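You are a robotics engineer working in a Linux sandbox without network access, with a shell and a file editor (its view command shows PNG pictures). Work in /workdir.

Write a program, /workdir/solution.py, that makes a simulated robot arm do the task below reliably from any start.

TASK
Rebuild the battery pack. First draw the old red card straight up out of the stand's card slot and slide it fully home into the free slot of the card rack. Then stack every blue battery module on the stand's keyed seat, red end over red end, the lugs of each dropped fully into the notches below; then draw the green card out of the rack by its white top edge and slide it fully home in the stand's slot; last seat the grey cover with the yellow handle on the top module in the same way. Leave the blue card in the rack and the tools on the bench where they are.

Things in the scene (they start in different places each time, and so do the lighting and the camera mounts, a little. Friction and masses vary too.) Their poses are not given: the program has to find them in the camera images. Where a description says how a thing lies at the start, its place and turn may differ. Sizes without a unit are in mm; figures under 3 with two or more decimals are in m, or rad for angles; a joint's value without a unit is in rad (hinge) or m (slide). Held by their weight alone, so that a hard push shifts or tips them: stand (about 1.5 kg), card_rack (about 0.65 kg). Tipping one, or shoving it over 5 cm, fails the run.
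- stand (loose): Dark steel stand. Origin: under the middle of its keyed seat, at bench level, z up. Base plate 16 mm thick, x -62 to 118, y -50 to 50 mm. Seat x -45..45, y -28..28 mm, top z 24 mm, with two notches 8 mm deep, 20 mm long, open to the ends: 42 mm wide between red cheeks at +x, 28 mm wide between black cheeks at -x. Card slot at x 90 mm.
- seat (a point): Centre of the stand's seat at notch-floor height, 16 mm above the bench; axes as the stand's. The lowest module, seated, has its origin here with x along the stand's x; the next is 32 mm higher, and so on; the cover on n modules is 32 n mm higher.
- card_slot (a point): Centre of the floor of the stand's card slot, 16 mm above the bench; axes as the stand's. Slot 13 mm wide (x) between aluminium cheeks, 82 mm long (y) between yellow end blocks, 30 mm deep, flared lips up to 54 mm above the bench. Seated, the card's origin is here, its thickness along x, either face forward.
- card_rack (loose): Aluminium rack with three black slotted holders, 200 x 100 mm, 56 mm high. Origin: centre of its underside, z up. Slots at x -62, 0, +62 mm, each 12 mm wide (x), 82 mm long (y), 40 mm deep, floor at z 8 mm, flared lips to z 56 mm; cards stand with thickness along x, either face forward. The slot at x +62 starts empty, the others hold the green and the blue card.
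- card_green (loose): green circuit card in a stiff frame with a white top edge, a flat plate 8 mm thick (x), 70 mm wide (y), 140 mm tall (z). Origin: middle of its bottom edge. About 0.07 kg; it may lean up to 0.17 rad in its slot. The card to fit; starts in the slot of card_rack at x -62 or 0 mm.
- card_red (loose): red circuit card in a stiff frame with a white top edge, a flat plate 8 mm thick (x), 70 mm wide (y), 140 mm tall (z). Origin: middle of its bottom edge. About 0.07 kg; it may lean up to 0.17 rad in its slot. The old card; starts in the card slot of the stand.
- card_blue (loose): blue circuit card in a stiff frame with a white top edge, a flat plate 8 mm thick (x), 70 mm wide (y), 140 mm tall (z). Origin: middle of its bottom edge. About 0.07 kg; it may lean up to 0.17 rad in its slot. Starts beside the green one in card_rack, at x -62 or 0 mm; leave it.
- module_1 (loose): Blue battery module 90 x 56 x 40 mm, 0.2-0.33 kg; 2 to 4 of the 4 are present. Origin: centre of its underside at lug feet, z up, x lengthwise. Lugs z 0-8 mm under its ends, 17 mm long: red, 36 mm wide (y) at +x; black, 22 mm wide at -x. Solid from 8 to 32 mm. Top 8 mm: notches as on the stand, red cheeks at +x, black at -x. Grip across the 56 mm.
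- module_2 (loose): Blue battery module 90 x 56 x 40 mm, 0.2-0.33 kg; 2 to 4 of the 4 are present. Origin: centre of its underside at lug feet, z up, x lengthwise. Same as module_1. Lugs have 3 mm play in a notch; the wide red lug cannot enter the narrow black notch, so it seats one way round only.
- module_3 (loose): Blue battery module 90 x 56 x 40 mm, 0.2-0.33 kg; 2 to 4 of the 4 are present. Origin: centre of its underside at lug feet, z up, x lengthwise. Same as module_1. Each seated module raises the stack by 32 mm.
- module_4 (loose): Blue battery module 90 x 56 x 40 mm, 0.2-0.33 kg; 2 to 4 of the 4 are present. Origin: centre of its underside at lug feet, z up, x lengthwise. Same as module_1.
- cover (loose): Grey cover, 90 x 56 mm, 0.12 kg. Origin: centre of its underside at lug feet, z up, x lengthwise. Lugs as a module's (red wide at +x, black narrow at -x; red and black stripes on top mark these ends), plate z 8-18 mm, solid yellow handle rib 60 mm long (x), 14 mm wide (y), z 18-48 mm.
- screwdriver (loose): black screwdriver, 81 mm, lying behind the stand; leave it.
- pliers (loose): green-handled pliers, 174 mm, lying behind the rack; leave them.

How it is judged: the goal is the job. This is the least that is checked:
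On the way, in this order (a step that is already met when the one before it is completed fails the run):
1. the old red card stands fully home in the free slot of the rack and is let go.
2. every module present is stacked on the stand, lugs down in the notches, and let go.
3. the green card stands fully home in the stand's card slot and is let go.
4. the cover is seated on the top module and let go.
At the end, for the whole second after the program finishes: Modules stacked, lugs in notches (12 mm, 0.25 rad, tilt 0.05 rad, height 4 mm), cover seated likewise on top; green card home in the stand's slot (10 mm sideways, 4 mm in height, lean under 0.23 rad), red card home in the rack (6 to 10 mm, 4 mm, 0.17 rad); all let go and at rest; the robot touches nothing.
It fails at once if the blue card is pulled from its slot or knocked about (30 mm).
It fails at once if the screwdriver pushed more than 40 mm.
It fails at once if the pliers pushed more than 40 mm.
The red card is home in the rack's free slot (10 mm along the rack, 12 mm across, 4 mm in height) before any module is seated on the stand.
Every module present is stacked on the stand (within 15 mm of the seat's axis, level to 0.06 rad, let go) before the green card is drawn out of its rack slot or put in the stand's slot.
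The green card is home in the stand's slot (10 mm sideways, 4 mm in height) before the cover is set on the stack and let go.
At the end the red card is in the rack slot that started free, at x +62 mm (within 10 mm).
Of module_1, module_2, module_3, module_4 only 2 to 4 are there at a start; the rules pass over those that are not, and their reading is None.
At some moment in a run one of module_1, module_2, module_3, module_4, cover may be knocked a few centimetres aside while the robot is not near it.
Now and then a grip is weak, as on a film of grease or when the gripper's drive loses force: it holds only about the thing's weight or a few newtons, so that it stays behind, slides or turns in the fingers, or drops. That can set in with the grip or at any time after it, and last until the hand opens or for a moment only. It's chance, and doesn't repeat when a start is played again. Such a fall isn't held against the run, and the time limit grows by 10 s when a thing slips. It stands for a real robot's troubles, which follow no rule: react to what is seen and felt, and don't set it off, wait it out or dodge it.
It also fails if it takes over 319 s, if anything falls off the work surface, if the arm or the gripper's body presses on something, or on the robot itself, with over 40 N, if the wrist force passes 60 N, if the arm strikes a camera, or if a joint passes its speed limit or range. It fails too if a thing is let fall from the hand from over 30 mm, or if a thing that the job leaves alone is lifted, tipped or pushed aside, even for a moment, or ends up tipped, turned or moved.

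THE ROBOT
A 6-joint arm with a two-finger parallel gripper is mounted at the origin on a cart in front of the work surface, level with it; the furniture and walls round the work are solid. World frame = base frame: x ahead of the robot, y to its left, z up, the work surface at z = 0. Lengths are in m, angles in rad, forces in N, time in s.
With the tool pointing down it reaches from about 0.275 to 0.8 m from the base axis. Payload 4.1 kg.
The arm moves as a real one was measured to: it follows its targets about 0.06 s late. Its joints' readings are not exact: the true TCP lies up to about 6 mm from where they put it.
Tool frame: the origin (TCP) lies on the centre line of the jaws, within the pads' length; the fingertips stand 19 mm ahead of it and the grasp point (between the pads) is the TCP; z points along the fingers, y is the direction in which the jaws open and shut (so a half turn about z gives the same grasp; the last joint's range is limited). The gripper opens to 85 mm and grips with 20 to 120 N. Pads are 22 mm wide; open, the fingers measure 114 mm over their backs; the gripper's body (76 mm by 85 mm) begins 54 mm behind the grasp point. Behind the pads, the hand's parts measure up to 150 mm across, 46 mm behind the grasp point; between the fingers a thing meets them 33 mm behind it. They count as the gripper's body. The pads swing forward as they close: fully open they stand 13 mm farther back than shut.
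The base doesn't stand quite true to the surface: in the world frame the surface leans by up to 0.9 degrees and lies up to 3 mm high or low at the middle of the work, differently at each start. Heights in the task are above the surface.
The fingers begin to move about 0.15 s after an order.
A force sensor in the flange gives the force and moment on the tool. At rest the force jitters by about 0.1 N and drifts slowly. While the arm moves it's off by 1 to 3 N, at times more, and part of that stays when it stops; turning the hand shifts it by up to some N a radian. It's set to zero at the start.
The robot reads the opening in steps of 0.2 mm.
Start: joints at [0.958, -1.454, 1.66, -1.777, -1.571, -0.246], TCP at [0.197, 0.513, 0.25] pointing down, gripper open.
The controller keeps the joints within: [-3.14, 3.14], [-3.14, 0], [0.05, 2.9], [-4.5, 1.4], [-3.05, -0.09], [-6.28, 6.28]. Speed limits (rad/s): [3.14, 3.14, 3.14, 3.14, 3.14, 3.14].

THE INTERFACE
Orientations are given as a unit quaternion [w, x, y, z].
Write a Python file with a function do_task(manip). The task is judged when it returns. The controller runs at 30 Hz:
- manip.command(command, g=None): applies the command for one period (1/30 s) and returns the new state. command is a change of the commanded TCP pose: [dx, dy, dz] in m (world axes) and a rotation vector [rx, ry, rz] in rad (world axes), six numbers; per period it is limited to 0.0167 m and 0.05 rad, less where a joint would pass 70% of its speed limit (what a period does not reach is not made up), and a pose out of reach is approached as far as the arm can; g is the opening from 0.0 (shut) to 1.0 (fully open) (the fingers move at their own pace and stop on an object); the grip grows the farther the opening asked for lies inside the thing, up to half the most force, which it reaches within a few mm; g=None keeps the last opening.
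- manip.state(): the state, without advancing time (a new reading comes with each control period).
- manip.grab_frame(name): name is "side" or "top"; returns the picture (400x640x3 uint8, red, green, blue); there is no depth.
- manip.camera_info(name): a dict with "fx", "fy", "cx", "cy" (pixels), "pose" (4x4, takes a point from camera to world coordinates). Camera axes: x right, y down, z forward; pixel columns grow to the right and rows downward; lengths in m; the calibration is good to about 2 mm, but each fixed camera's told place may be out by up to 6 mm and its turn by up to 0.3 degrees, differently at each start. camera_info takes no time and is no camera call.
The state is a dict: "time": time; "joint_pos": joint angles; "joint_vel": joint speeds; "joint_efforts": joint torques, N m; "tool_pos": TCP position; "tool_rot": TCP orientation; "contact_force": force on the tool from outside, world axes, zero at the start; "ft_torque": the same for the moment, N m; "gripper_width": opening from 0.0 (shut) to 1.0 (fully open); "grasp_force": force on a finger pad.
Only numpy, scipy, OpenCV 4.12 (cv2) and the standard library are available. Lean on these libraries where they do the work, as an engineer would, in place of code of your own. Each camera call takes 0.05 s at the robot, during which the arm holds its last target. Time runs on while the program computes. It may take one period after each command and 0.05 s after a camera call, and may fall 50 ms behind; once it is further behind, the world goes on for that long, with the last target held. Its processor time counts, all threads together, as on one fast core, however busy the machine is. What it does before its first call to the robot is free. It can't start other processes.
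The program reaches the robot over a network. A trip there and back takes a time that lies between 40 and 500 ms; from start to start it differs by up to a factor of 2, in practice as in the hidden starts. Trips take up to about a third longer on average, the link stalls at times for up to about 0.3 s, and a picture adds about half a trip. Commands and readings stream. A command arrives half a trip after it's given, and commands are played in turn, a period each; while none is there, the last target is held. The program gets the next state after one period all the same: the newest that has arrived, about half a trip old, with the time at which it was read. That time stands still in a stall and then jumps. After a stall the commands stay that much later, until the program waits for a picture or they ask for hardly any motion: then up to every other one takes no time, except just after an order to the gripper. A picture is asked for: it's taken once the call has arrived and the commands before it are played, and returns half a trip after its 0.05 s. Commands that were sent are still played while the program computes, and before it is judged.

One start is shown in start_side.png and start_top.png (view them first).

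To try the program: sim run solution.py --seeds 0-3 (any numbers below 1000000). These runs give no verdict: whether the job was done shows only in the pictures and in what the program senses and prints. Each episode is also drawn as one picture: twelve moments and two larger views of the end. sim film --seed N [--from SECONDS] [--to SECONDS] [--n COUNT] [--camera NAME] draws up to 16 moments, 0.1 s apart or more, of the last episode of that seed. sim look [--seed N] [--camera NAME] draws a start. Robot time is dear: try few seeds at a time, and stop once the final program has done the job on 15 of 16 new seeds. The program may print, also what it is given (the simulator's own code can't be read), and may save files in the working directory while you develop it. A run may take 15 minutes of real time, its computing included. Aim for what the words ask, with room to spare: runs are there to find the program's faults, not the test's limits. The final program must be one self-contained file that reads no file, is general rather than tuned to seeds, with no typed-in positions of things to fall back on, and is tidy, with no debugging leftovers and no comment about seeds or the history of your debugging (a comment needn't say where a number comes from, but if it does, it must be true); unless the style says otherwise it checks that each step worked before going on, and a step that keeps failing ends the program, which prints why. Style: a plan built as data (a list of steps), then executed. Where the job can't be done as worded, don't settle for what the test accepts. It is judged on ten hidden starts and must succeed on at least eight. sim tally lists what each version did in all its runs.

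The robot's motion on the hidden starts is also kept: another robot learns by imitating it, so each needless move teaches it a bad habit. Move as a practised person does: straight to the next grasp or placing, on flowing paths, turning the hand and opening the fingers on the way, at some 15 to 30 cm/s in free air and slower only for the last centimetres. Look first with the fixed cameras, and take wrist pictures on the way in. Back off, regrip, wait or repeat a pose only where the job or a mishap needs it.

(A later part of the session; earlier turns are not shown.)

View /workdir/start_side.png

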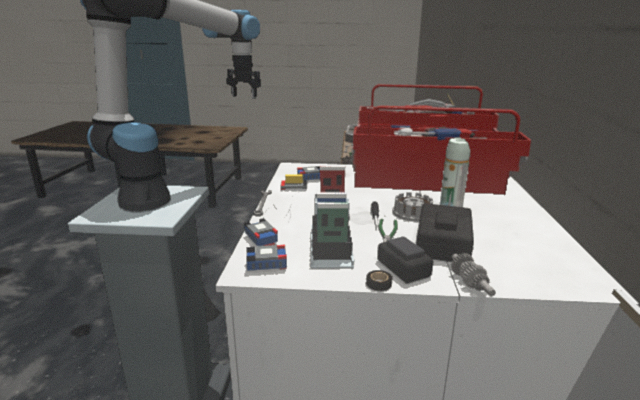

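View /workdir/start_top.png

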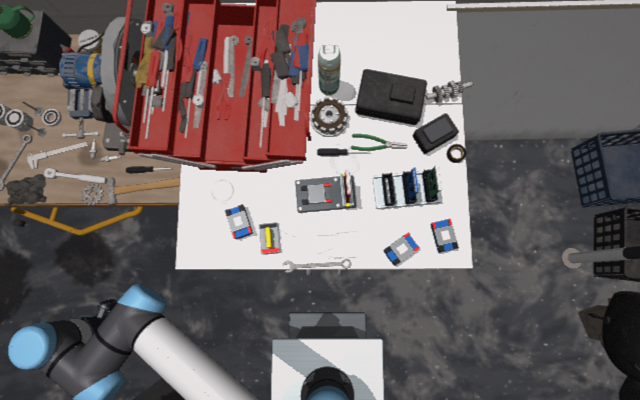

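```bash
cd /workdir; cat > dev/t15.py <<'E'
exec(open('/workdir/dev/offline.py').read().split('for i in range(16)')[0])
import cv2
j=S.Job(M(pickle.load(open(f'/workdir/data/s3.pkl','rb')))); sc=j.scene; sc.survey();out=[]
for n,(x0,y0,w,h) in(('top',(110,90,250,130)),('side',(300,60,250,160))):
    cam=sc.calibration.camera(n);im=cv2.resize(sc.pictures[n][y0:y0+h,x0:x0+w,::-1],None,fx=6,fy=6,interpolation=cv2.INTER_CUBIC)
    for x,c in((.64,(255,0,0)),(.68,(0,200,0)),(.72,(0,255,255))):
        for z in(0,.1,.2):
            p=((cam.project(np.array([[x,.05,z],[x,.45,z]]))-[x0,y0]+.5)*6).astype(int);cv2.line(im,tuple(p[0]),tuple(p[1]),c,1);cv2.putText(im,f'{x},{z}',tuple(p[0]),0,.45,c)
    out.append(im)
cv2.imwrite('/tmp/a.png',np.vstack(out))
E
python3 dev/t15.py
```

View /tmp/a.png

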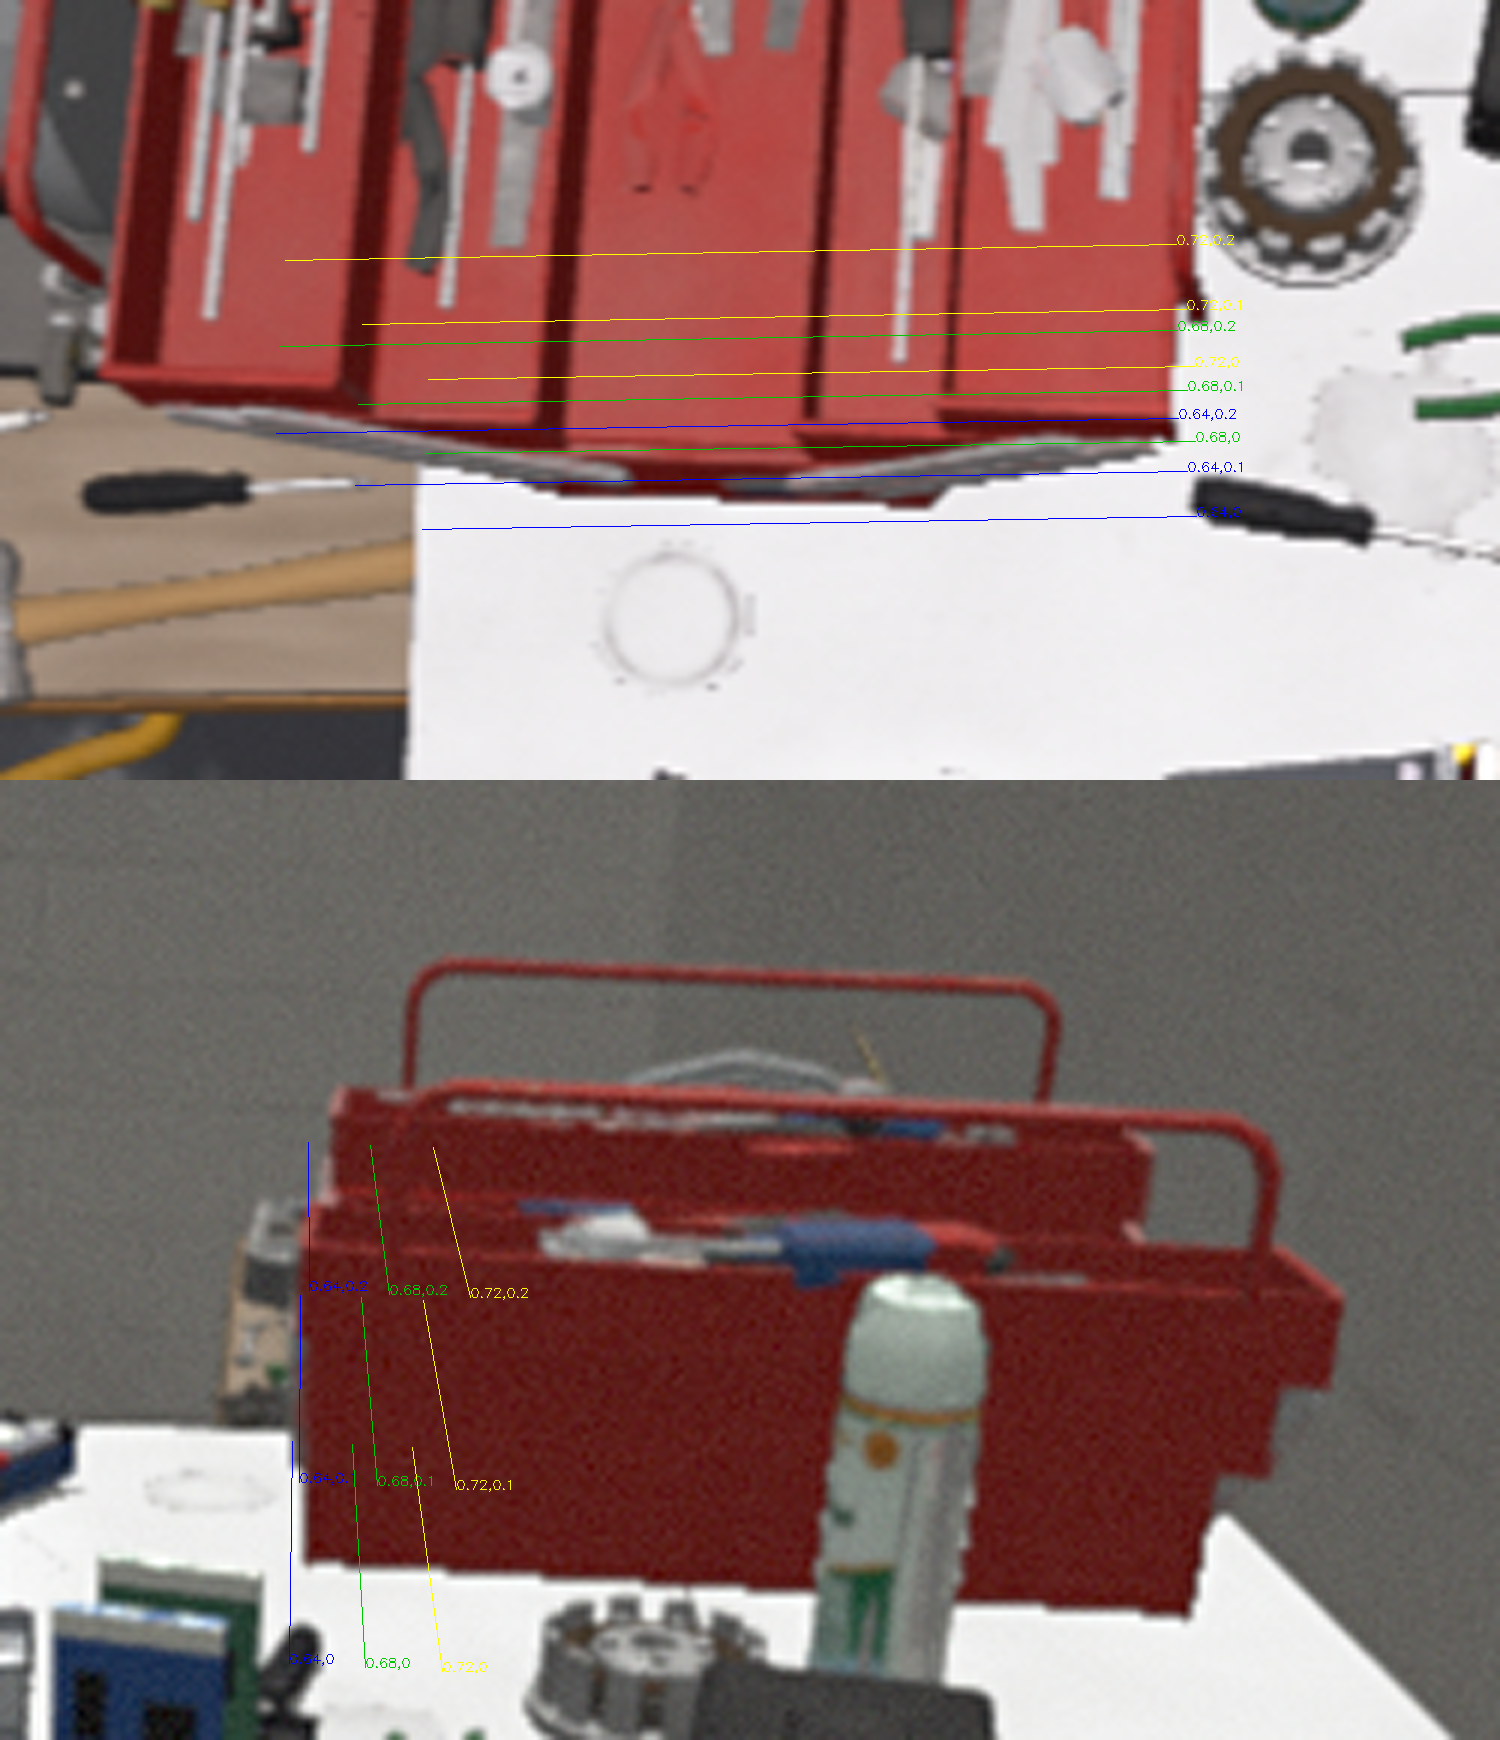

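```bash
cd /workdir; cp solution.py dev/v1.py; python3 - <<'E'
s=open('solution.py').read()
s=s[:s.index("# ---------------------------------------------------------------- the scene")]
s=s.replace("from dataclasses import dataclass, field","from dataclasses import dataclass")
s=s.replace("holder=(25, 25, 27),\n","holder=(25, 25, 27), chip=(60, 60, 60),\n")
s=s.replace('''        self.paints = sorted({box[6] for box in boxes})
''','''        self.paints = sorted({box[6] for box in boxes})
        self.drawn = np.array([np.arange(6) < (2 if box[6] == 'chip' else 6) for box in boxes])     # chips show on x faces only
''')
s=s.replace("        facing = outside[order] > 0\n","        facing = ((outside > 0) & self.drawn)[order]\n")
s=s.replace("half_length, floor, rim, end_paint)","half_length, floor, rim + 3, end_paint)")
a=s.index("def card_model");b=s.index("LUGS =")
s=s[:a]+'''def card_model(colour, bottom=0, sway=0):
    chips = [(-4, 4, *box, 'chip') for box in [(-26, -4, 83, 105), (11, 25, 84, 114), (-20, 20, 59, 71)]]
    return Model([(-4, 4, -35, 35, bottom, 127.5, 'card_' + colour), *chips, (-4, 4, -35, 35, 127.5, 140, 'white')],
                 blocks=[(-4 - sway, 4 + sway, -35, 35, bottom, 140)])


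'''+s[b:]
s=s.replace("CARD = {colour: card_model(colour, 0)","CARD = {colour: card_model(colour)")
s=s.replace("ABOVE_SLOT = {model: card_model(colour, 40) for colour, model in CARD.items()}",
"IN_SLOT = {model: card_model(colour, 38, 14) for colour, model in CARD.items()}     # what shows of it, with room to lean")
s=s.replace("[-6.1, -1., 3.6, -12., -3.8, 0.]","[-6.1, -1., 3.6, -10., -.5, 0.]")
open('solution.py','w').write(s)
E
cat >> solution.py <<'E'
# ---------------------------------------------------------------- the scene

class Mishap(Exception):
    """Something went wrong that another try can mend."""


class WeakGrip(Mishap):
    """The fingers lost their force before the thing had left its place."""


class Failure(Exception):
    """The job cannot go on."""


@dataclass(frozen=True)
class Grip:
    height: float       # of the grasp point above the thing's origin
    turn: float         # of the hand's x axis from the thing's
    width: float        # of the thing between the pads
    openings: tuple     # to come in with, the preferred one first


GRIPS = {MODULE: Grip(25 * MM, 0, 56 * MM, (74 * MM, 68 * MM, 63 * MM)),
         COVER: Grip(42 * MM, 0, 14 * MM, (36 * MM, 26 * MM)),
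         **{model: Grip(130 * MM, np.pi / 2, 8 * MM, (60 * MM, 42 * MM, 28 * MM)) for model in CARD.values()}}
SEAT = transform((0, 0, 16 * MM))
SLOTS = {STAND: [transform((90 * MM, 0, 16 * MM))], RACK: [transform((x * MM, 0, 8 * MM)) for x in (-62, 0, 62)]}
SLOT_DEPTH = {STAND: 30 * MM, RACK: 40 * MM}
STACK_PITCH, NOTCH_DEPTH = 32 * MM, 8 * MM
HALF_TURN = transform(rotvec=(0, 0, np.pi))
GOOD_MATCH, FAIR_MATCH = .8, .65
FLAT_STEPS = (MM, MM, .02)
IN_VIEW = .75       # the share of a thing that must show for it to be measured


@dataclass(eq=False)
class Thing:
    name: str
    model: Model
    pose: np.ndarray
    holder: 'Thing' = None      # the stand or the rack, while the thing is properly seated on it or home in it
    lost: bool = False          # its pose is only a guess

    @property
    def is_card(self):
        return self.model in IN_SLOT

    @property
    def shape(self):
        return IN_SLOT[self.model] if self.is_card and self.holder else self.model

    @property
    def centre(self):
        return apply(self.pose, self.model.centre)

    def part(self, pose=None):
        return self.shape, self.pose if pose is None else pose


def slide(x):
    """The flat motion (x, y, yaw)."""
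    return transform((x[0], x[1], 0), (0, 0, x[2]))


def about(point, motion):
    return transform(point) @ motion @ transform(-np.asarray(point))


def footprints(model, pose, margin=0.):
    """For each of the model's blocks: its rectangle from above (in mm, for OpenCV), its bottom and its top."""
    result = []
    for corners in apply(pose, model.blocks):
        centre, size, angle = cv2.minAreaRect((corners[:, :2] / MM).astype(np.float32))
        result.append(((centre, tuple(np.add(size, 2 * margin / MM)), angle), corners[:, 2].min(), corners[:, 2].max()))
    return result


def tops_under(rectangle, obstacles):
    return [top for other, _, top in obstacles if cv2.rotatedRectangleIntersection(rectangle, other)[0]]


class Scene:
    """What is where, kept up to date from the cameras."""

    def __init__(self, arm):
        self.arm, self.calibration = arm, arm.calibration
        self.things, self.pictures, self.wrist_seen = [], {}, set()
        self.held = None

    # -- pictures

    def look(self, *names):
        """Takes pictures, and calibrates on the wrist in them."""
        for name in names:
            self.pictures[name] = self.arm.picture(name)
        before = self.calibration.camera('top')
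        self.wrist_seen |= {name for name in names if self.calibration.see_wrist(name, self.pictures[name], self.arm.joints)}
        self.follow_camera(before)

    def follow_camera(self, before):
        """Shifts the things so that they stay where the top camera saw them, after its calibration has changed."""
        after = self.calibration.camera('top')
        for thing in self.things:
            old = thing.centre + np.array([[0, 0, 0], [.05, 0, 0]])
            new = np.array([after.hit(before.project(point), point[2]) for point in old])
            dx, dy, _ = new[1] - new[0]
            thing.pose = transform(new[0], (0, 0, np.arctan2(dy, dx))) @ transform(-old[0]) @ thing.pose

    def hidden(self, camera, group, joints):
        """The pixels at which the arm, or a thing nearer than the group, blocks the camera's view."""
        mask = np.zeros(self.pictures['top'].shape[:2], np.uint8)
        frames = self.calibration.frames(joints)
        origin, axis = frames[:, :3, 3], frames[:, :3, 2]
        for ends in [(origin[2], origin[3]), (origin[3] - .03 * axis[3], origin[4]),
                     (origin[4] - .03 * axis[4], origin[5]), (origin[5] - .03 * axis[5], origin[5] + .14 * axis[5])]:
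            thickness = int(.1 * camera.focal[0] / min(camera.depth(end) for end in ends))
            cv2.line(mask, *np.rint(camera.project(ends)).astype(int).tolist(), 1, thickness)
        nearest = min(camera.depth(thing.centre) for thing in group)
        boxes = [apply(frames[6] @ TURN_OVER, hand_model(round(self.arm.width / MM)).corners)]
        boxes += [apply(thing.pose, thing.model.blocks) for thing in self.things
                  if thing not in group and not thing.lost and camera.depth(thing.centre) < nearest]
        for pixels in camera.project(np.vstack(boxes)):
            cv2.fillConvexPoly(mask, cv2.convexHull(np.rint(pixels).astype(np.int32)), 1)
        return cv2.dilate(mask, np.ones((3, 3), np.uint8)) > 0

    def view(self, name, group):
        camera = self.calibration.camera(name)
        return View(self.pictures[name], camera, self.hidden(camera, group, self.arm.joints))

    def visible(self, name, thing, hand=None):
        """The share of the thing that a camera sees now, or would see with the hand at another pose."""
        joints = self.arm.joints if hand is None else arm_joints(hand[:3, 3], heading(hand))
        camera = self.calibration.camera(name)
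        group = self.assembly(thing, camera)
        return share_in_view([member.part() for member in group], camera, self.hidden(camera, group, joints))

    def contents(self, holder):
        return [thing for thing in self.things if thing.holder is holder]

    def assembly(self, holder, camera):
        """A thing with all that it holds, in the order in which to paint them."""
        return [holder, *sorted(self.contents(holder), key=lambda thing: -camera.depth(thing.centre))]

    def loose(self):
        return [thing for thing in [*self.modules, self.cover] if thing.holder is None and thing is not self.held]

    def stack(self):
        return sorted((thing for thing in self.contents(self.stand) if not thing.is_card), key=lambda thing: thing.pose[2, 3])

    # -- the first look

    def survey(self):
        self.look('top', 'side')
        self.stand, self.red = self.find_holder('stand', STAND, ['red'])
        self.rack, self.green, self.blue = self.find_holder('rack', RACK, ['green', 'blue'])
        self.modules = self.find_all('module', MODULE, 8)
        covers = self.find_all('cover', COVER, 2)
        if not 2 <= len(self.modules) <= 4 or len(covers) != 1:
            raise Failure(f'{len(self.modules)} modules and {len(covers)} covers were found')
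        self.cover = covers[0]
        for thing in sorted(self.loose(), key=lambda thing: -self.visible('side', thing)):
            self.pair_cameras(thing, .85, .2)
        self.tell_green_from_blue()
        for thing in (self.stand, self.rack):
            self.pair_cameras(thing, .72, .5)
        self.toolbox = self.find_toolbox()

    def candidates(self, model, count):
        """Poses on the bench at which the top picture resembles the model, the likeliest first."""
        found = search(self.pictures['top'], self.calibration.camera('top'), model, .6 * model.high[2], count)
        return [slide(place) @ transform((*-model.centre[:2], 0)) for score, *place in found if score > .45]

    def find_holder(self, name, model, colours):
        """Finds the stand or the rack; returns it and the cards that stand in its first slots."""
        for pose in self.candidates(model, 2):
            holder = Thing(name, model, pose)
            cards = [Thing(colour + ' card', CARD[colour], pose @ slot, holder) for colour, slot in zip(colours, SLOTS[model])]
            self.things += [holder, *cards]
            group = self.assembly(holder, self.calibration.camera('top'))
            view = self.view('top', group)
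            self.shift(holder, max([np.eye(4), about(holder.centre, HALF_TURN)],
                                   key=lambda turn: match(view, [t.part(turn @ t.pose) for t in group])))
            if self.track(holder, FAIR_MATCH):
                return holder, *cards
            del self.things[-len(group):]
        raise Failure(f'the {name} is not to be seen')

    def find_all(self, name, model, count):
        found = []
        for pose in self.candidates(model, count):
            thing = Thing(f'{name} {len(found) + 1}' if model is MODULE else name, model, pose)
            if not self.overlaps(thing) and self.track(thing):
                found.append(thing)
                self.things.append(thing)
        return found

    def overlaps(self, thing):
        """Whether, seen from above, the thing overlaps a module or cover that is known to be there."""
        camera = self.calibration.camera('top')

        def outline(t):
            core = t.model.centre + .75 * (t.model.blocks - t.model.centre)
            return cv2.minAreaRect(camera.project(apply(t.pose, core)).reshape(-1, 2).astype(np.float32))

        return any(cv2.rotatedRectangleIntersection(outline(thing), outline(other))[0] for other in self.things
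                   if other is not thing and other.model in (MODULE, COVER) and not other.lost)

    def tell_green_from_blue(self):
        cards = [self.green, self.blue]
        view = self.view('side', [self.rack, *cards])

        def likeness(poses):
            parts = [card.part(pose) for card, pose in zip(cards, poses)]
            return match(view, sorted(parts, key=lambda part: -view.camera.depth(part[1][:3, 3])))

        poses = [card.pose for card in cards]
        self.green.pose, self.blue.pose = max([poses, poses[::-1]], key=likeness)

    def pair_cameras(self, thing, good, noise):
        """Calibrates on a thing that has been found from above, by finding it from the side as well."""
        group = self.assembly(thing, self.calibration.camera('side'))
        view, top = self.view('side', group), self.calibration.camera('top')
        if self.visible('side', thing) > .55:
            shift, quality = self.sideways(view, group, 9)
            if quality > good:
                self.calibration.see_from_both(top.project(thing.centre), view.camera.project(thing.centre + shift), thing.centre[2], noise)
                self.follow_camera(top)

    def sideways(self, view, group, reach):
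        """By how much the group shows displaced across the line of sight, and how well it then matches."""
        across = view.camera.pose[:3, :2]

        def build(x):
            return [thing.part(transform(across @ x) @ thing.pose) for thing in group]

        start = best_shift(view, build([0, 0]), reach) * view.camera.depth(group[0].centre) / view.camera.focal
        x, quality = fit([view], build, (MM, MM), start)
        return across @ x, quality

    def find_toolbox(self):
        """The least x and the range of y of the tall red box behind the work, or None if there is none."""
        rgb = self.pictures['top'].astype(int)
        red = (rgb[..., 0] - rgb[..., 1:].max(-1) > 30).astype(np.uint8)
        outline = max(cv2.findContours(red, cv2.RETR_EXTERNAL, cv2.CHAIN_APPROX_SIMPLE)[0], key=cv2.contourArea)
        if cv2.contourArea(outline) < 3000:
            return None
        camera = self.calibration.camera('top')
        points = np.array([camera.hit(pixel, 0) for pixel in cv2.convexHull(outline)[:, 0]])
        return points[:, 0].min(), points[:, 1].min(), points[:, 1].max()

    # -- keeping track

    def shift(self, thing, motion):
        for member in [thing, *self.contents(thing)]:
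            member.pose = motion @ member.pose

    def track(self, thing, good=GOOD_MATCH):
        """Refits the thing, with all that it holds, in the top picture. Returns whether it was found."""
        group, centre = self.assembly(thing, self.calibration.camera('top')), thing.centre
        x, quality = fit([self.view('top', group)], lambda x: [t.part(about(centre, slide(x)) @ t.pose) for t in group], FLAT_STEPS)
        if quality > good:
            self.shift(thing, about(centre, slide(x)))
        return quality > good

    def refresh_loose(self):
        """Follows the loose things that the top picture shows, and searches for those that have left their places."""
        for thing in self.loose():
            if not thing.lost and self.visible('top', thing) > IN_VIEW:
                thing.lost = not self.track(thing)
        for thing in self.loose():
            if thing.lost:
                self.find_on_bench(thing)

    def refresh_holders(self):
        """Follows the stand, the rack and the top of the stack, all of which slide easily."""
        for holder in (self.stand, self.rack):
            if self.visible('top', holder) > IN_VIEW:
                self.track(holder, FAIR_MATCH)
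        for thing in self.stack()[-1:]:
            if self.visible('top', thing) > IN_VIEW:
                before = thing.centre
                if not self.track(thing) or np.linalg.norm(thing.centre - before) > 7 * MM:
                    thing.lost, thing.holder = True, None

    def still_there(self, thing):
        """Whether the side picture shows the thing at its pose."""
        shift, quality = self.sideways(self.view('side', [thing]), [thing], 1)
        return quality > FAIR_MATCH and np.linalg.norm(shift) < 3.5 * MM

    def in_hand(self, thing, hold):
        """The held thing's pose in the hand as the side picture shows it, or None. hold is the pose expected."""
        hand = self.arm.hand
        thing.pose = hand @ hold
        view = self.view('side', [thing])

        def slipped(x):
            return transform((x[2] if thing.is_card else 0, 0, x[0]), (0, x[1], 0)) @ hold

        def build(x):
            return [thing.part(hand @ slipped(x))]

        steps = (MM, .01, MM) if thing.is_card else (MM, .02)
        x, quality = fit([view], build, steps)
        if quality < GOOD_MATCH or abs(x[0]) > 3 * MM:
            starts = [(down, turn, 0)[:len(steps)] for down in np.arange(0, -.031, -.006) for turn in np.linspace(-.4, .4, 9)]
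            x, quality = max((x, quality), fit([view], build, steps, max(starts, key=lambda x: match(view, build(x)))), key=lambda r: r[1])
        return slipped(x) if quality > FAIR_MATCH else None

    # -- finding what was dropped or knocked

    def find_on_bench(self, thing):
        """Searches the top picture for a lost module or cover that stands flat on the bench."""
        guess, obstacles = thing.pose, self.obstacles(-3 * MM, [other for other in self.things if other.lost])
        for pose in self.candidates(thing.model, 8):
            thing.pose = pose
            if not self.overlaps(thing) and self.track(thing, .85) and not tops_under(footprints(thing.model, thing.pose)[0][0], obstacles):
                thing.lost = False
                return
        thing.pose = guess

    def find_on_top(self, thing):
        """Searches both pictures for a lost module or cover that has come to rest on something, perhaps askew."""
        top, guess, best = self.calibration.camera('top'), thing.pose, (GOOD_MATCH, None)
        obstacles = self.obstacles(0, [other for other in self.things if other.lost])
        for flat in self.candidates(thing.model, 8):
            pixel = top.project(apply(flat, thing.model.centre))
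            for level in {0., *(round(z - 4 * MM, 3) for z in tops_under(footprints(thing.model, flat, 20 * MM)[0][0], obstacles))}:
                thing.pose = transform(top.hit(pixel, level + thing.model.centre[2]) - apply(flat, thing.model.centre)) @ flat
                if np.linalg.norm(thing.centre[:2] - guess[:2, 3]) < .15 and self.rests_on(thing, obstacles):
                    quality = self.fit_freely(thing)
                    if quality > best[0] and self.rests_on(thing, obstacles):
                        best = quality, thing.pose
        thing.lost = best[1] is None
        thing.pose = guess if thing.lost else best[1]

    def rests_on(self, thing, obstacles):
        """Whether the thing's centre is clear of the others and its underside not far above them."""
        x, y, z = thing.centre
        under = tops_under(footprints(thing.model, thing.pose)[0][0], obstacles)
        return (z > max(tops_under(((x / MM, y / MM), (10, 10), 0), obstacles), default=0.)
                and apply(thing.pose, thing.model.corners)[..., 2].min() < max(under, default=0.) + 8 * MM)

    def fit_freely(self, thing):
        """Refits all six degrees of freedom in the pictures that show the thing; returns the match from above."""
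        start, centre = thing.pose, thing.centre
        views = [self.view(name, [thing]) for name in ('top', 'side') if name == 'top' or self.visible(name, thing) > .4]

        def build(x):
            return [thing.part(about(centre, transform(x[:3], x[3:])) @ start)]

        steps = (MM, MM, 2 * MM, .03, .03, .02)
        tilts = [(0, 0, 0, a, b, 0) for a in (-.25, 0, .25) for b in (-.25, 0, .25)]
        x, _ = fit(views, build, steps, max(tilts, key=lambda x: sum(match(view, build(x)) for view in views)), rounds=12)
        thing.pose = build(x)[0][1]
        return match(views[0], [thing.part()])

    def find_card(self, card):
        """Searches the side picture for a lost card in the free slots. One that stands straight in a slot is home."""
        guess, found = card.pose, []
        for holder in (self.stand, self.rack):
            for slot in [holder.pose @ slot for slot in SLOTS[holder.model]]:
                if all(np.linalg.norm(other.pose[:3, 3] - slot[:3, 3]) > 20 * MM for other in self.contents(holder)):
                    found += [(*self.fit_in_slot(card, holder, slot @ turn), holder) for turn in (np.eye(4), HALF_TURN)]
        quality, pose, home, holder = max(found, key=lambda result: result[0] + .05 * result[2])
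        card.lost = quality < .75
        card.pose, card.holder = (guess, None) if card.lost else (pose, holder if home else None)

    def fit_in_slot(self, card, holder, slot):
        """The match, the pose and whether it is home, of the card as it best fits the side picture in this slot."""
        card.pose, card.holder = slot, holder
        view = self.view('side', [card])

        def pose(x):
            return slot @ transform((0, x[0], x[1]), (x[2], 0, 0))

        def build(x):
            return [card.part(pose(x))]

        starts = [(0, up, 0) for up in (-.006, 0, .006, .015, .025)] + [
            (y, up, tilt) for y in (-.008, .008) for up in (.006, .015, .025, .04) for tilt in (-.3, -.15, .15, .3)]
        x, quality = fit([view], build, (MM, MM, .01), max(starts, key=lambda x: match(view, build(x))))
        card.holder = None
        home = abs(x[0]) < 9 * MM and abs(x[1]) < 9 * MM and abs(x[2]) < .06     # from the side, a lean looks like a change of height
        return quality, pose((x[0], 0, 0) if home else x), home

    # -- clearances

    def obstacles(self, margin, without):
        return [block for thing in self.things if thing not in without for block in footprints(thing.shape, thing.pose, margin)]

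    def setback(self, load, hand):
        """How far towards the base a hand with this load has to keep, to clear the toolbox."""
        if self.toolbox is None:
            return 0.
        front, right, left = self.toolbox
        x, y, _ = np.vstack([apply(hand @ pose, model.blocks).reshape(-1, 3) for model, pose in load]).T
        return (x - front + 25 * MM)[(y > right - 40 * MM) & (y < left)].max(initial=0.)


def clear_height(obstacles, load, hand):
    """The lowest height at which a hand with this load, a list of (model, pose in the hand), is above the obstacles."""
    return max(max(tops_under(rectangle, obstacles), default=0.) + hand[2, 3] - bottom
               for model, pose in load for rectangle, bottom, _ in footprints(model, hand @ pose))


# ---------------------------------------------------------------- moving the arm

TRAVEL, RISE, DESCEND, INSERT, CREEP = .28, .16, .11, .06, .02      # m/s
TURN_SPEED = 1.35               # rad/s
BLEND = np.hanning(15)[1:-1] / np.hanning(15).sum()
LEAD = 1.8 * MM                 # how far the target may run ahead of the arm while feeling: this bounds the force
TOUCH_FORCE, BUMP_FORCE, FIRM_GRIP = 5., 12., 20.
FULL_OPENING = 85 * MM
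WRIST_RANGE = 6.1


def raised(pose, height):
    return transform((0, 0, height)) @ pose


def coordinates(pose, near_yaw):
    """(x, y, z, yaw, tilt about x, tilt about y) of a hand pose, with the yaw unwrapped to near_yaw."""
    axis = np.cross([0, 0, 1], pose[:3, 2])
    tilt = axis * np.arccos(min(pose[2, 2], 1)) / max(np.linalg.norm(axis), 1e-12)
    yaw = heading(transform(rotvec=-tilt) @ pose)
    return np.r_[pose[:3, 3], near_yaw + wrap(yaw - near_yaw), tilt[:2]]


def pose_from(c):
    return transform(c[:3], (c[4], c[5], 0)) @ transform(rotvec=(0, 0, c[3]))


def wrist_allows(pos, yaw):
    return abs(arm_joints(pos, yaw)[5]) < WRIST_RANGE


class Arm:
    """Smooth and guarded moves. Poses given and returned are true hand poses in the bench frame."""

    def __init__(self, manip):
        self.manip, self.calibration = manip, Calibration(manip)
        self.state = manip.state()
        self.target = self.reading()
        self.gripped = None         # the width of what is being carried

    def reading(self):
        pose = transform(self.state['tool_pos'], Rotation.from_quat(self.state['tool_rot'], scalar_first=True).as_rotvec())
        return coordinates(pose @ TURN_OVER, self.joints[0] - self.joints[5])

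    @property
    def joints(self):
        return np.asarray(self.state['joint_pos'])

    @property
    def hand(self):
        return self.calibration.hand(self.joints)

    @property
    def goal(self):
        """Where the hand will come to rest."""
        joints = arm_joints(self.target[:3], self.target[3])
        return self.calibration.frames(joints)[6] @ inverse(arm_frames(joints)[6]) @ pose_from(self.target)

    @property
    def yaw(self):
        return self.target[3]

    @property
    def width(self):
        return self.state['gripper_width'] * FULL_OPENING

    @property
    def force(self):
        return np.asarray(self.state['contact_force'])

    @property
    def grips_firmly(self):
        return self.state['grasp_force'] > FIRM_GRIP

    @property
    def slipped_out(self):
        return self.gripped is not None and self.width < self.gripped - 4 * MM

    def picture(self, name):
        image = self.manip.grab_frame(name)
        self.state = self.manip.state()
        return image

    def send(self, target, opening=None):
        turn = Rotation.from_matrix(pose_from(target)[:3, :3] @ pose_from(self.target)[:3, :3].T).as_rotvec()
        self.state = self.manip.command(np.r_[target[:3] - self.target[:3], turn],
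                                        None if opening is None else float(np.clip(opening / FULL_OPENING, 0, 1)))
        self.target = np.array(target)

    def wait_for(self, condition, seconds):
        for _ in range(int(seconds / PERIOD)):
            if condition():
                break
            self.send(self.target)
        return condition()

    def set_opening(self, opening):
        self.send(self.target, opening)

    def move(self, *legs, opening=None, regrip_below=-np.inf):
        """Goes through the legs, each (pose, speed), with rounded corners. The fingers are set after the first leg.

        Stops at a bump, when the load slips out, or when the grip weakens while the target is lower than regrip_below.
        """
        knots, times = [self.target], [0.]
        for pose, speed in legs:
            knots.append(coordinates(self.calibration.command_for(pose), knots[-1][3]))
            step = knots[-1] - knots[-2]
            times.append(times[-1] + max(np.linalg.norm(step[:3]) / speed, np.linalg.norm(step[3:]) / TURN_SPEED, 1e-4))
        clock = np.arange(2 - len(BLEND), np.ceil(times[-1] / PERIOD) + len(BLEND)) * PERIOD
        path = np.array([np.convolve(np.interp(clock, times, values), BLEND, 'valid') for values in np.transpose(knots)]).T
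        usual = self.force
        for tick, target in enumerate(path):
            step = target - self.target
            self.send(target, opening if tick * PERIOD >= times[1] else None)
            if tick < 6:
                usual = self.force      # the readings still show the last touch
            usual = usual + .1 * (self.force - usual)       # the sensor's offset wanders as the hand turns
            if np.linalg.norm(self.force - usual) > BUMP_FORCE:
                self.give_way()
                raise Mishap('the hand bumped into something')
            if target[2] < regrip_below and not self.grips_firmly:
                self.brake(step, 2)
                raise WeakGrip('the grip weakened')
            if self.slipped_out:
                self.brake(step, 5)
                raise Mishap('it slipped out of the fingers')

    def brake(self, step, ticks):
        for share in np.linspace(1, 0, ticks + 2)[1:-1]:
            self.send(self.target + share * step)

    def give_way(self):
        """Takes the target back to where the arm was stopped, which takes the force off."""
        stopped = self.reading()
        while np.abs(gap := stopped - self.target).max() > 1e-6:
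            self.send(self.target + gap / max(1, np.linalg.norm(gap[:3]) / .015, np.linalg.norm(gap[3:]) / .045))

    def feel_down(self, depth):
        """Creeps down until something is met, by depth at most. Returns whether something was met."""
        end, free = self.target[2] - depth, [self.force[2]]
        for _ in range(int((3 + 6 * depth / CREEP) / PERIOD)):
            reached = self.state['tool_pos'][2]
            if self.force[2] - np.median(free[-12:]) > TOUCH_FORCE:
                break
            if self.slipped_out:
                raise Mishap('it slipped out of the fingers')
            if reached < end + .8 * MM:
                return False
            free.append(self.force[2])
            z = min(self.target[2], max(self.target[2] - CREEP * PERIOD, reached - LEAD, end))
            self.send(np.r_[self.target[:2], z, self.target[3:]])
        self.send(np.r_[self.target[:2], np.clip(reached, self.target[2], self.target[2] + LEAD), self.target[3:]])
        return True


# ---------------------------------------------------------------- the plan

@dataclass(eq=False)
class Step:
    """Bring the thing to its place, a pose in the holder's frame. A stacked thing goes onto the one below."""
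    thing: Thing
    holder: Thing
    place: np.ndarray
    below: Thing = None

    def __str__(self):
        return f'{self.thing.name} to the {self.holder.name}'

    def is_done(self):
        return self.thing.holder is self.holder

    def goal(self):
        """A stacked thing aims halfway between the one below and the seat's axis, so that errors do not add up."""
        goal = self.holder.pose @ self.place
        if self.below:
            off = inverse(goal) @ self.below.pose
            goal = goal @ slide(np.r_[off[:2, 3], heading(off)] / 2)
        return goal

    def looks_seated(self):
        """Whether the stacked thing was seen so well within the notches that its lugs must have dropped in."""
        off = inverse(raised(self.below.pose, STACK_PITCH) if self.below else self.goal()) @ self.thing.pose
        x, y, z = np.abs(off[:3, 3])
        return x < 2.4 * MM and y + 45 * MM * abs(heading(off)) < 2.4 * MM and z < 6 * MM and off[2, 2] > .995


def make_plan(scene):
    """Modules near the stand go first, while the stack is still too low to be in the hand's way."""
    modules = sorted(scene.modules, key=lambda module: np.linalg.norm(module.centre - scene.stand.centre))
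    stack = [Step(thing, scene.stand, raised(SEAT, level * STACK_PITCH), below)
             for level, (thing, below) in enumerate(zip([*modules, scene.cover], [None, *modules]))]
    return [Step(scene.red, scene.rack, SLOTS[RACK][2]), *stack[:-1], Step(scene.green, scene.stand, SLOTS[STAND][0]), stack[-1]]


# ---------------------------------------------------------------- carrying it out

SIDE_MARGIN, HEADROOM = 14 * MM, 24 * MM
TRIES = 6
SEAT_SEARCH = MM * np.array([(0, 0), (4, 0), (-4, 0), (0, 4), (0, -4)])
SLOT_SEARCH = MM * np.array([(0, 0), (2.5, 0), (-2.5, 0), (0, 6), (0, -6), (5, 0), (-5, 0)])


def envelope(values):
    """The least concave sequence that is nowhere below the values."""
    index = np.arange(len(values))
    corners = ConvexHull(np.c_[np.r_[index, 0, index[-1]], np.r_[values, -1, -1]]).vertices
    corners = np.sort(corners[corners < len(values)])
    return np.interp(index, corners, values[corners])


class Job:
    def __init__(self, manip):
        self.arm = Arm(manip)
        self.scene = Scene(self.arm)
        self.start = self.arm.goal
        self.plan = []
        self.hold = None        # the held thing's pose in the hand
        self.origin = None      # its pose and its holder before it was gripped

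    def run(self):
        self.scene.survey()
        self.plan = make_plan(self.scene)
        tries = dict.fromkeys(self.plan, 0)
        while step := self.next_step():
            tries[step] += 1
            if tries[step] > TRIES:
                raise Failure(f'{step} went wrong {TRIES} times')
            try:
                self.carry_out(step)
            except Mishap as mishap:
                print(f'{self.arm.state["time"]:.1f} s, {step}: {mishap}')
                self.take_stock(step, mishap)

    def next_step(self):
        return next((step for step in self.plan if not step.is_done()), None)

    def carry_out(self, step):
        if step.thing.lost:
            self.find(step)
        if self.next_step() is step:
            if self.scene.held is None:
                self.approach(step)
                self.grasp(step)
            else:
                self.inspect(step.holder)
            slack = self.carry(step)
            felt_home = self.insert(step, slack) if step.thing.is_card else self.seat(step, slack)
            self.release(step, felt_home)
        if self.next_step() is None:
            self.inspect(step.thing)

    # -- paths

    def load(self, opening=0.):
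        held = self.scene.held
        return [(hand_model(round(max(opening, self.arm.width) / MM)), np.eye(4))] + ([(held.model, self.hold)] if held else [])

    def route(self, goal, opening=0., yaw=None):
        """Legs straight up, over the lowest arch that clears everything, and straight down to the goal."""
        start = coordinates(self.arm.goal, self.arm.yaw)
        end = coordinates(goal, start[3] if yaw is None else yaw)
        if not wrist_allows(end[:3], end[3]):
            end[3] -= 2 * np.pi * np.sign(end[3])
        stations = np.linspace(start, end, 4 + int(np.linalg.norm(end[:2] - start[:2]) / .02 + abs(end[3] - start[3]) / .3))
        load, obstacles = self.load(opening), self.scene.obstacles(SIDE_MARGIN, [self.scene.held])
        setbacks = np.array([self.scene.setback(load, pose_from(c)) for c in stations])
        setbacks -= np.linspace(setbacks[0], setbacks[-1], len(stations))
        stations[:, 0] -= envelope(setbacks)
        heights = np.array([clear_height(obstacles, load, pose_from(c)) + HEADROOM for c in stations])
        heights[[0, -1]] = np.maximum(heights[[0, -1]], [start[2], end[2]])
        stations[:, 2] = envelope(heights)
        return [(pose_from(stations[0]), RISE), *[(pose_from(c), TRAVEL) for c in stations[1:]], (goal, RISE)]

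    def above(self, hand, opening=0.):
        """The lowest pose over this one to which the hand can travel freely."""
        height = clear_height(self.scene.obstacles(SIDE_MARGIN, [self.scene.held]), self.load(opening), hand) + HEADROOM
        return raised(hand, max(height - hand[2, 3], 0))

    def stop_near(self, hand, opening=0.):
        """A pose near this one that is clear of everything."""
        return self.above(transform((-self.scene.setback(self.load(opening), hand), 0, 0)) @ hand, opening)

    # -- picking up

    def grasp_pose(self, step):
        """The hand's pose and yaw, the opening, and whether there is room for the fingers. The wrist turns as little as it can."""
        thing, grip = step.thing, GRIPS[step.thing.model]
        goal = step.goal()
        turn = wrap(heading(goal) - heading(thing.pose))
        if thing.is_card:
            turn = wrap(2 * turn) / 2
        yaws = [yaw for yaw in heading(thing.pose) + grip.turn + np.pi * np.arange(-3, 4)
                if wrist_allows(thing.centre, yaw) and wrist_allows(goal[:3, 3], yaw + turn)]
        yaw = min(yaws, key=lambda yaw: abs(yaw - self.arm.yaw))
        centred = thing.pose @ transform((0, 0, grip.height), (0, 0, yaw - heading(thing.pose)))
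        obstacles = self.scene.obstacles(3 * MM, [thing])
        for up in (0, 8, 15):
            for along in (0, 10, -10, 20, -20):
                hand = centred @ transform((along * MM, 0, up * MM))
                for opening in grip.openings:
                    if clear_height(obstacles, [(hand_model(round(opening / MM)), np.eye(4))], hand) < hand[2, 3] - 2 * MM:
                        return hand, yaw, opening, True
        return centred, yaw, grip.openings[-1], False

    def is_around(self, hand):
        """Whether the open fingers already stand on either side of the grasp pose."""
        offset = apply(inverse(hand), self.arm.goal[:3, 3])
        return np.linalg.norm(offset[:2]) < 4 * MM and offset[2] < 30 * MM

    def approach(self, step):
        """Goes as near to the thing as a camera can still see it, and makes sure that it has not been moved."""
        scene, thing = self.scene, step.thing
        hand, yaw, opening, _ = self.grasp_pose(step)
        if self.is_around(hand):
            return
        stop, cameras = (self.above(hand, opening), ('top', 'side')) if thing.is_card else self.last_look(thing, hand, opening)
        self.arm.move(*self.route(stop, opening, yaw), opening=opening)
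        scene.look(*cameras)
        if len(scene.wrist_seen) < 2:
            raise Failure('the wrist is not to be made out in both cameras')
        if 'top' in cameras:
            scene.refresh_loose()
        else:
            for other in scene.loose():
                if np.linalg.norm(other.centre - thing.centre) < .13 and scene.visible('side', other) > IN_VIEW and not scene.still_there(other):
                    other.lost = thing.lost = True
        if thing.lost:
            raise Mishap('it or its neighbour is not where it was')

    def last_look(self, thing, hand, opening):
        """The last place on the way in from which one camera has a good view of the thing, and that camera."""
        back = self.arm.goal[:2, 3] - hand[:2, 3]
        back /= max(np.linalg.norm(back), MM)
        cameras = ('top', 'side') if self.scene.calibration.camera('side').depth(thing.centre) < 1.3 else ('top',)
        for distance in np.arange(0, .3, .02):
            stop = transform((*back * distance, 45 * MM + .3 * distance)) @ hand
            stop = self.stop_near(stop, opening) if distance else self.above(stop, opening)
            for name in cameras:
                if self.scene.visible(name, thing, stop) > .85:
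                    return stop, (name,)
        return self.above(hand, opening), ('top',)

    def grasp(self, step):
        arm, scene, thing, grip = self.arm, self.scene, step.thing, GRIPS[step.thing.model]
        hand, yaw, opening, roomy = self.grasp_pose(step)
        legs = []
        if not self.is_around(hand):
            over = hand @ transform((0, 0, self.above(hand, opening)[2, 3] - hand[2, 3]))
            legs = self.route(over, opening, yaw) if np.linalg.norm(arm.goal[:2, 3] - over[:2, 3]) > 20 * MM else [(over, RISE)]
        arm.set_opening(opening)
        if roomy:
            arm.move(*legs, (hand, DESCEND))
        else:
            arm.move(*legs or [(arm.goal, RISE)])
            if arm.feel_down(arm.goal[2, 3] - hand[2, 3]) and arm.hand[2, 3] > hand[2, 3] + 18 * MM:
                raise Mishap('there is no room for the fingers')
        arm.set_opening(grip.width - 8 * MM)
        scene.held, self.origin = thing, (thing.pose, thing.holder)
        scene.look('top')
        seen = inverse(arm.hand) @ thing.pose
        self.hold = transform((seen[0, 3], 0, seen[2, 3]), (0, 0, np.round(heading(seen) / (np.pi / 2)) * np.pi / 2))
        scene.refresh_holders()
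        arm.wait_for(lambda: arm.state['grasp_force'] > 2 * FIRM_GRIP or arm.width < grip.width - 5 * MM, 1.)
        if abs(arm.width - grip.width) > 3.5 * MM:
            raise Mishap(f'the fingers closed to {arm.width / MM:.0f} mm')
        if not arm.grips_firmly:
            raise WeakGrip('the grip is weak')
        if self.next_step() is not step:
            raise Mishap('an earlier step has come undone')
        arm.gripped, thing.holder = grip.width, None

    # -- putting down

    def hand_for(self, step, offset=(0, 0), height=0.):
        """The hand pose that has the held thing at its goal, shifted by an offset and a height."""
        turns = (0, np.pi) if step.thing.is_card else (0,)
        poses = [step.goal() @ transform((*offset, height), (0, 0, turn)) @ inverse(self.hold) for turn in turns]
        return min(poses, key=lambda pose: abs(wrap(heading(pose) - self.arm.yaw)))

    def carry(self, step):
        """Brings the thing over its goal and checks from the side how it sits in the fingers.

        Returns by how much lower than thought it may hang.
        """
        arm, scene, thing = self.arm, self.scene, step.thing
        low = np.linalg.norm((arm.goal @ self.hold)[:3, 3] - self.origin[0][:3, 3]) < 5 * MM
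        over = self.above(self.hand_for(step))
        for lift in np.arange(0, .08, .01):
            stop = raised(over, lift)
            thing.pose = stop @ self.hold
            if scene.visible('side', thing, stop) > .4:
                break
        arm.move(*self.route(stop), regrip_below=arm.target[2] + 18 * MM if low else -np.inf)
        scene.look('side')
        seen = scene.in_hand(thing, self.hold)
        if seen is None:
            return 25 * MM
        feet = thing.model.blocks[0, ::2]
        moved = apply(seen, feet) - apply(self.hold, feet)
        if np.abs(moved).max() > 3.5 * MM:
            print(f'{arm.state["time"]:.1f} s, {step}: it has slid by {np.abs(moved).max() / MM:.0f} mm in the fingers')
            self.hold = seen
            return 4 * MM
        return max(-moved[:, 2].mean(), 0.) if arm.grips_firmly else 4 * MM

    def height_over(self, step):
        return apply(inverse(step.goal()), (self.arm.hand @ self.hold)[:3, 3])[2]

    def lower_to(self, step, offset, height):
        """Lowers the held thing straight to a height over its goal, lifting it off first if it rests on something."""
        now = apply(inverse(step.goal()), (self.arm.goal @ self.hold)[:3, 3])
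        first = self.hand_for(step, now[:2], height) if now[2] < height else self.hand_for(step, offset, max(now[2] - 5 * MM, height))
        self.arm.move((first, INSERT if now[2] < height else DESCEND), (self.hand_for(step, offset, height), DESCEND))

    def insert(self, step, slack):
        """Feels the card past the lips and slides it to the slot's floor. Returns whether it was felt to be home."""
        depth = SLOT_DEPTH[step.holder.model]
        for offset in SLOT_SEARCH:
            self.lower_to(step, offset, depth + 5 * MM + slack)
            if not self.arm.feel_down(7 * MM + slack):
                break
            slack = max(slack, self.height_over(step) - depth - 3 * MM)
        else:
            raise Mishap('it does not enter the slot')
        self.arm.move((self.hand_for(step, offset, 2.5 * MM + slack), INSERT))
        return self.arm.feel_down(7 * MM + slack) and self.height_over(step) < 3 * MM

    def seat(self, step, slack):
        """Feels the lugs into the notches. Returns whether they were felt to reach the floor."""
        for offset in [*SEAT_SEARCH, SEAT_SEARCH[0]]:
            self.lower_to(step, offset, NOTCH_DEPTH + 2 * MM + slack)
            if not self.arm.feel_down(NOTCH_DEPTH + 6 * MM + slack):
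                return False
            if self.height_over(step) < NOTCH_DEPTH / 2:
                return True
            slack = max(self.height_over(step) - NOTCH_DEPTH, 0)
        return False

    def release(self, step, felt_home):
        """Lets go, and uses the moment that the fingers take for a look at the rest of the bench."""
        arm, scene, thing = self.arm, self.scene, step.thing
        thing.pose = step.goal() @ slide(self.flat_offset(step))
        thing.holder, thing.lost = (step.holder, False) if felt_home else (None, True)
        self.open_hand(look=felt_home)
        if not felt_home:
            raise Mishap('it was not felt to be home')

    def flat_offset(self, step):
        off = inverse(step.goal()) @ self.arm.hand @ self.hold
        return *off[:2, 3], heading(off)

    def open_hand(self, look=False):
        arm, grip = self.arm, GRIPS[self.scene.held.model]
        arm.gripped = self.scene.held = None
        arm.set_opening(grip.width + 18 * MM)
        if look:
            self.scene.look('top')
            self.scene.refresh_holders()
            self.scene.refresh_loose()
        if not arm.wait_for(lambda: arm.width > grip.width + 2 * MM, 3.):
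            raise Failure('the fingers do not open')

    # -- checking and recovering

    def take_stock(self, step, mishap):
        """Decides, after a mishap, what is still known about the step's thing, and frees the hand unless it holds it."""
        arm, thing = self.arm, step.thing
        if self.scene.held is None:
            thing.lost = thing.lost or not (thing.is_card or step.is_done())
        elif arm.gripped is None or arm.slipped_out or isinstance(mishap, WeakGrip):
            thing.pose, thing.holder = self.origin
            if not isinstance(mishap, WeakGrip):
                thing.lost, thing.holder = True, None
                below = arm.hand @ self.hold
                if np.linalg.norm(below[:2, 3] - thing.pose[:2, 3]) > 25 * MM:
                    floor = clear_height(self.scene.obstacles(0, [thing]), [(thing.model, np.eye(4))], below)
                    thing.pose = raised(below, min(floor - below[2, 3], 0))
            self.open_hand()

    def inspect(self, thing):
        """Withdraws to the nearest place from which the arm leaves the top camera a view of the thing, and looks."""
        here = self.above(self.arm.goal)
        here[0, 3] = min(here[0, 3], self.scene.stand.pose[0, 3])
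        places = (self.stop_near(transform((0, side * distance, 0)) @ here)
                  for distance in np.arange(0, .45, .03) for side in (-1, 1) if abs(here[1, 3] + side * distance) < .5)
        self.look_from(next((place for place in places if self.scene.visible('top', thing, place) > .97), self.start))

    def look_from(self, place):
        scene = self.scene
        self.arm.move(*self.route(place))
        scene.look('top', 'side')
        scene.refresh_loose()
        for thing in scene.loose():
            if thing.lost:
                scene.find_on_top(thing)
        if not any(thing.lost for thing in scene.loose()):
            scene.refresh_holders()

    def find(self, step):
        """Looks for the step's thing, from nearby first and then with the arm right out of the way."""
        scene, thing = self.scene, step.thing
        if thing.is_card:
            self.arm.move((self.above(self.arm.goal), RISE))
            scene.look('side')
            scene.find_card(thing)
        else:
            self.inspect(thing)
        if thing.lost:
            self.look_from(self.start)
        if thing.lost and thing.is_card:
            scene.find_card(thing)
        if thing.lost:
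            raise Failure(f'the {thing.name} is lost, or lies so that it cannot be picked up')
        if not thing.is_card and step.looks_seated():
            thing.pose, thing.holder = step.goal() @ slide(self.seen_offset(step)), step.holder

    def seen_offset(self, step):
        off = inverse(step.goal()) @ step.thing.pose
        return *off[:2, 3], heading(off)


def do_task(manip):
    for model in (MODULE, COVER, STAND, RACK):
        templates(model)
    try:
        Job(manip).run()
    except Failure as failure:
        print(f'Stopped: {failure}.')
    else:
        print('The pack is rebuilt.')
E
python3 - <<'E'
s=open('/workdir/solution.py').read()
s=s.replace('''    def looks_seated(self):''','''    def settled(self, pose):
        """The pose, levelled and set down at the goal's height."""
        off = inverse(self.goal()) @ pose
        return self.goal() @ slide((*off[:2, 3], heading(off)))

    def looks_seated(self):''')
s=s.replace("        arm, scene, thing = self.arm, self.scene, step.thing\n        thing.pose = step.goal() @ slide(self.flat_offset(step))","        thing = step.thing\n        thing.pose = step.settled(self.arm.hand @ self.hold)")
a=s.index("    def flat_offset");b=s.index("    def open_hand");s=s[:a]+s[b:]
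s=s.replace("step.goal() @ slide(self.seen_offset(step))","step.settled(thing.pose)")
a=s.index("\n    def seen_offset");b=s.index("\n\ndef do_task");s=s[:a]+s[b:]
open('/workdir/solution.py','w').write(s)

t=open('/workdir/dev/trace.py').read()
a=t.index("    rl=S.Job.release");b=t.index("def do_task")
t=t[:a]+'''    def anchor(sc,t,p=None):
        p=t.pose if p is None else p; pts=S.apply(p,t.model.centre+np.array([[0,0,0],[.04,0,0]])); return sc.calibration.camera('top').project(pts),pts[0,2]
    rl=S.Job.release
    def release(j,step,felt):
        p=j.arm.hand@j.hold; t=step.thing
        print(T(j),'release',t.name,felt,'at',rel(step.goal(),p),'peakF',round(max(np.linalg.norm(l[2]['contact_force']) for l in rec.log[-40:]),1))
        t.put=S.inverse(j.scene.stand.pose)@p; t.rec=dict(pick=t.pick,rel=j.arm.joints.copy(),level=step.place[2,3],felt=felt,name=t.name); EV.append(t.rec); rl(j,step,felt)
    S.Job.release=release
    def tracked(s,r,t,*a):
        if t.holder is not None and not t.is_card and hasattr(t,'put') and 'seen' not in t.rec:
            print('        seen',t.name,r,'vs put',rel(s.stand.pose@t.put,t.pose)[[0,1,3]],'vs stand',rel(s.stand.pose,t.pose)[[0,1,3]]); t.rec['seen']=anchor(s,t)
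    after(S.Scene,'track',tracked)
    def grasped(j,r,st):
        t=st.thing; t.pick=(j.arm.joints.copy(),anchor(j.scene,t),t.pose[2,3])
        print(T(j),'grasp',t.name,'w',round(j.arm.width*1e3,1),'hold',j.hold[:3,3]*1e3,'turn',round(S.wrap(S.heading(st.goal())-S.heading(t.pose)),2))
    after(S.Job,'grasp',grasped)
    last={}; f0=S.fit
    def fit(*a,**k): last['r']=r=f0(*a,**k); return r
    S.fit=fit
    after(S.Scene,'in_hand',lambda s,r,t,h:print(T(s),'   in hand',last['r'][0]*1e3,round(last['r'][1],2)))
    after(S.Scene,'still_there',lambda s,r,t:print(T(s),'   side check',t.name,r,last['r'][0]*1e3,round(last['r'][1],2)))
    for n in('find_card','find_on_bench','find_on_top'):
        after(S.Scene,n,lambda s,r,t,n=n:print(T(s),'  ',n,t.name,'LOST' if t.lost else '',t.holder and t.holder.name,S.coordinates(t.pose,0)*1e3))
    lt=S.Job.lower_to
    def lower(j,st,off,h):
        if np.any(off): print(T(j),'   SEARCH',np.array(off)*1e3,'stopped at',round(j.height_over(st)*1e3,1))
        lt(j,st,off,h)
    S.Job.lower_to=lower
'''+t[b:]
t=t.replace("print('KEY',key)\n","print('KEY',key)\n        G=np.array([[l[2]['time'],l[2]['grasp_force'],l[2]['gripper_width']*85-l[1]*85 if l[1] is not None else 0] for l in rec.log]); w=(G[6:,1]<15)&(G[:-6,1]>40)&(G[6:,2]>3)&(G[6:,1]>.3)\n        if w.any(): print('WEAK at',G[6:,0][w])\n")
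open('/workdir/dev/trace.py','w').write(t)
E
sed -i "s/,sc.calibration.errors\[14:17\]\*1e3)/,np.array(sc.toolbox)*1e3)/" dev/offline.py
export OMP_NUM_THREADS=1 OPENBLAS_NUM_THREADS=1; python3 dev/offline.py
```

```text
0 0.91 4 green x 0 1.62 -1.96 [(60, True), (74, True), (74, True), (74, True), (74, True), (42, True), (36, True)] [650.3  17.1 677. ]
1 0.43 3 green x -62 1.46 -1.21 [(60, True), (74, True), (74, True), (74, True), (42, True), (36, True)] [651.5  34.9 683.5]
2 0.38 3 green x 1 1.3 -1.9 [(60, True), (74, True), (74, True), (74, True), (42, True), (36, True)] [657.9  22.  680.1]
3 0.35 2 green x 0 1.35 -1.51 [(60, True), (74, True), (74, True), (42, True), (36, True)] [655.3  20.5 622.6]
4 0.4 3 green x -62 1.35 -1.91 [(60, True), (74, True), (74, True), (74, True), (42, True), (36, True)] [654.7  20.7 679.5]
5 0.36 2 green x 1 1.29 -1.74 [(60, True), (74, True), (74, True), (42, True), (36, True)] [654.2  21.3 677.3]
6 0.4 4 green x 0 1.43 -1.67 [(60, True), (74, True), (74, True), (74, True), (74, True), (42, True), (36, True)] [653.8  28.5 624.5]
7 0.41 4 green x -62 1.67 -1.79 [(60, True), (74, True), (74, True), (74, True), (74, True), (42, True), (36, True)] [652.6  28.2 623. ]
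8 0.38 3 green x 0 1.45 -1.34 [(60, True), (74, True), (74, True), (74, True), (42, True), (36, True)] [655.8  15.6 675.6]
9 0.38 2 green x 0 1.72 -1.35 [(60, True), (74, True), (74, True), (42, True), (36, True)] [654.2  19.8 621. ]
10 0.44 3 green x -62 1.67 -1.85 [(60, True), (74, True), (74, True), (74, True), (42, True), (36, True)] [647.5  20.1 678.2]
11 0.41 3 green x -62 1.34 -1.95 [(60, True), (74, True), (74, True), (74, True), (42, True), (36, True)] [653.3  20.1 680.1]
12 0.36 3 green x -62 1.33 -1.83 [(60, True), (74, True), (74, True), (74, True), (42, True), (36, True)] [653.7  26.2 681.6]
13 0.37 2 green x -62 1.27 -1.76 [(60, True), (74, True), (74, True), (42, True), (36, True)] [653.9  31.9 682.4]
14 0.4 2 green x -62 1.62 -1.28 [(60, True), (74, True), (74, True), (42, True), (36, True)] [645.6  26.5 690.9]
15 0.41 3 green x -62 1.43 -1.94 [(60, True), (74, True), (74, True), (74, True), (42, True), (36, True)] [650.9  25.8 687.1]
```

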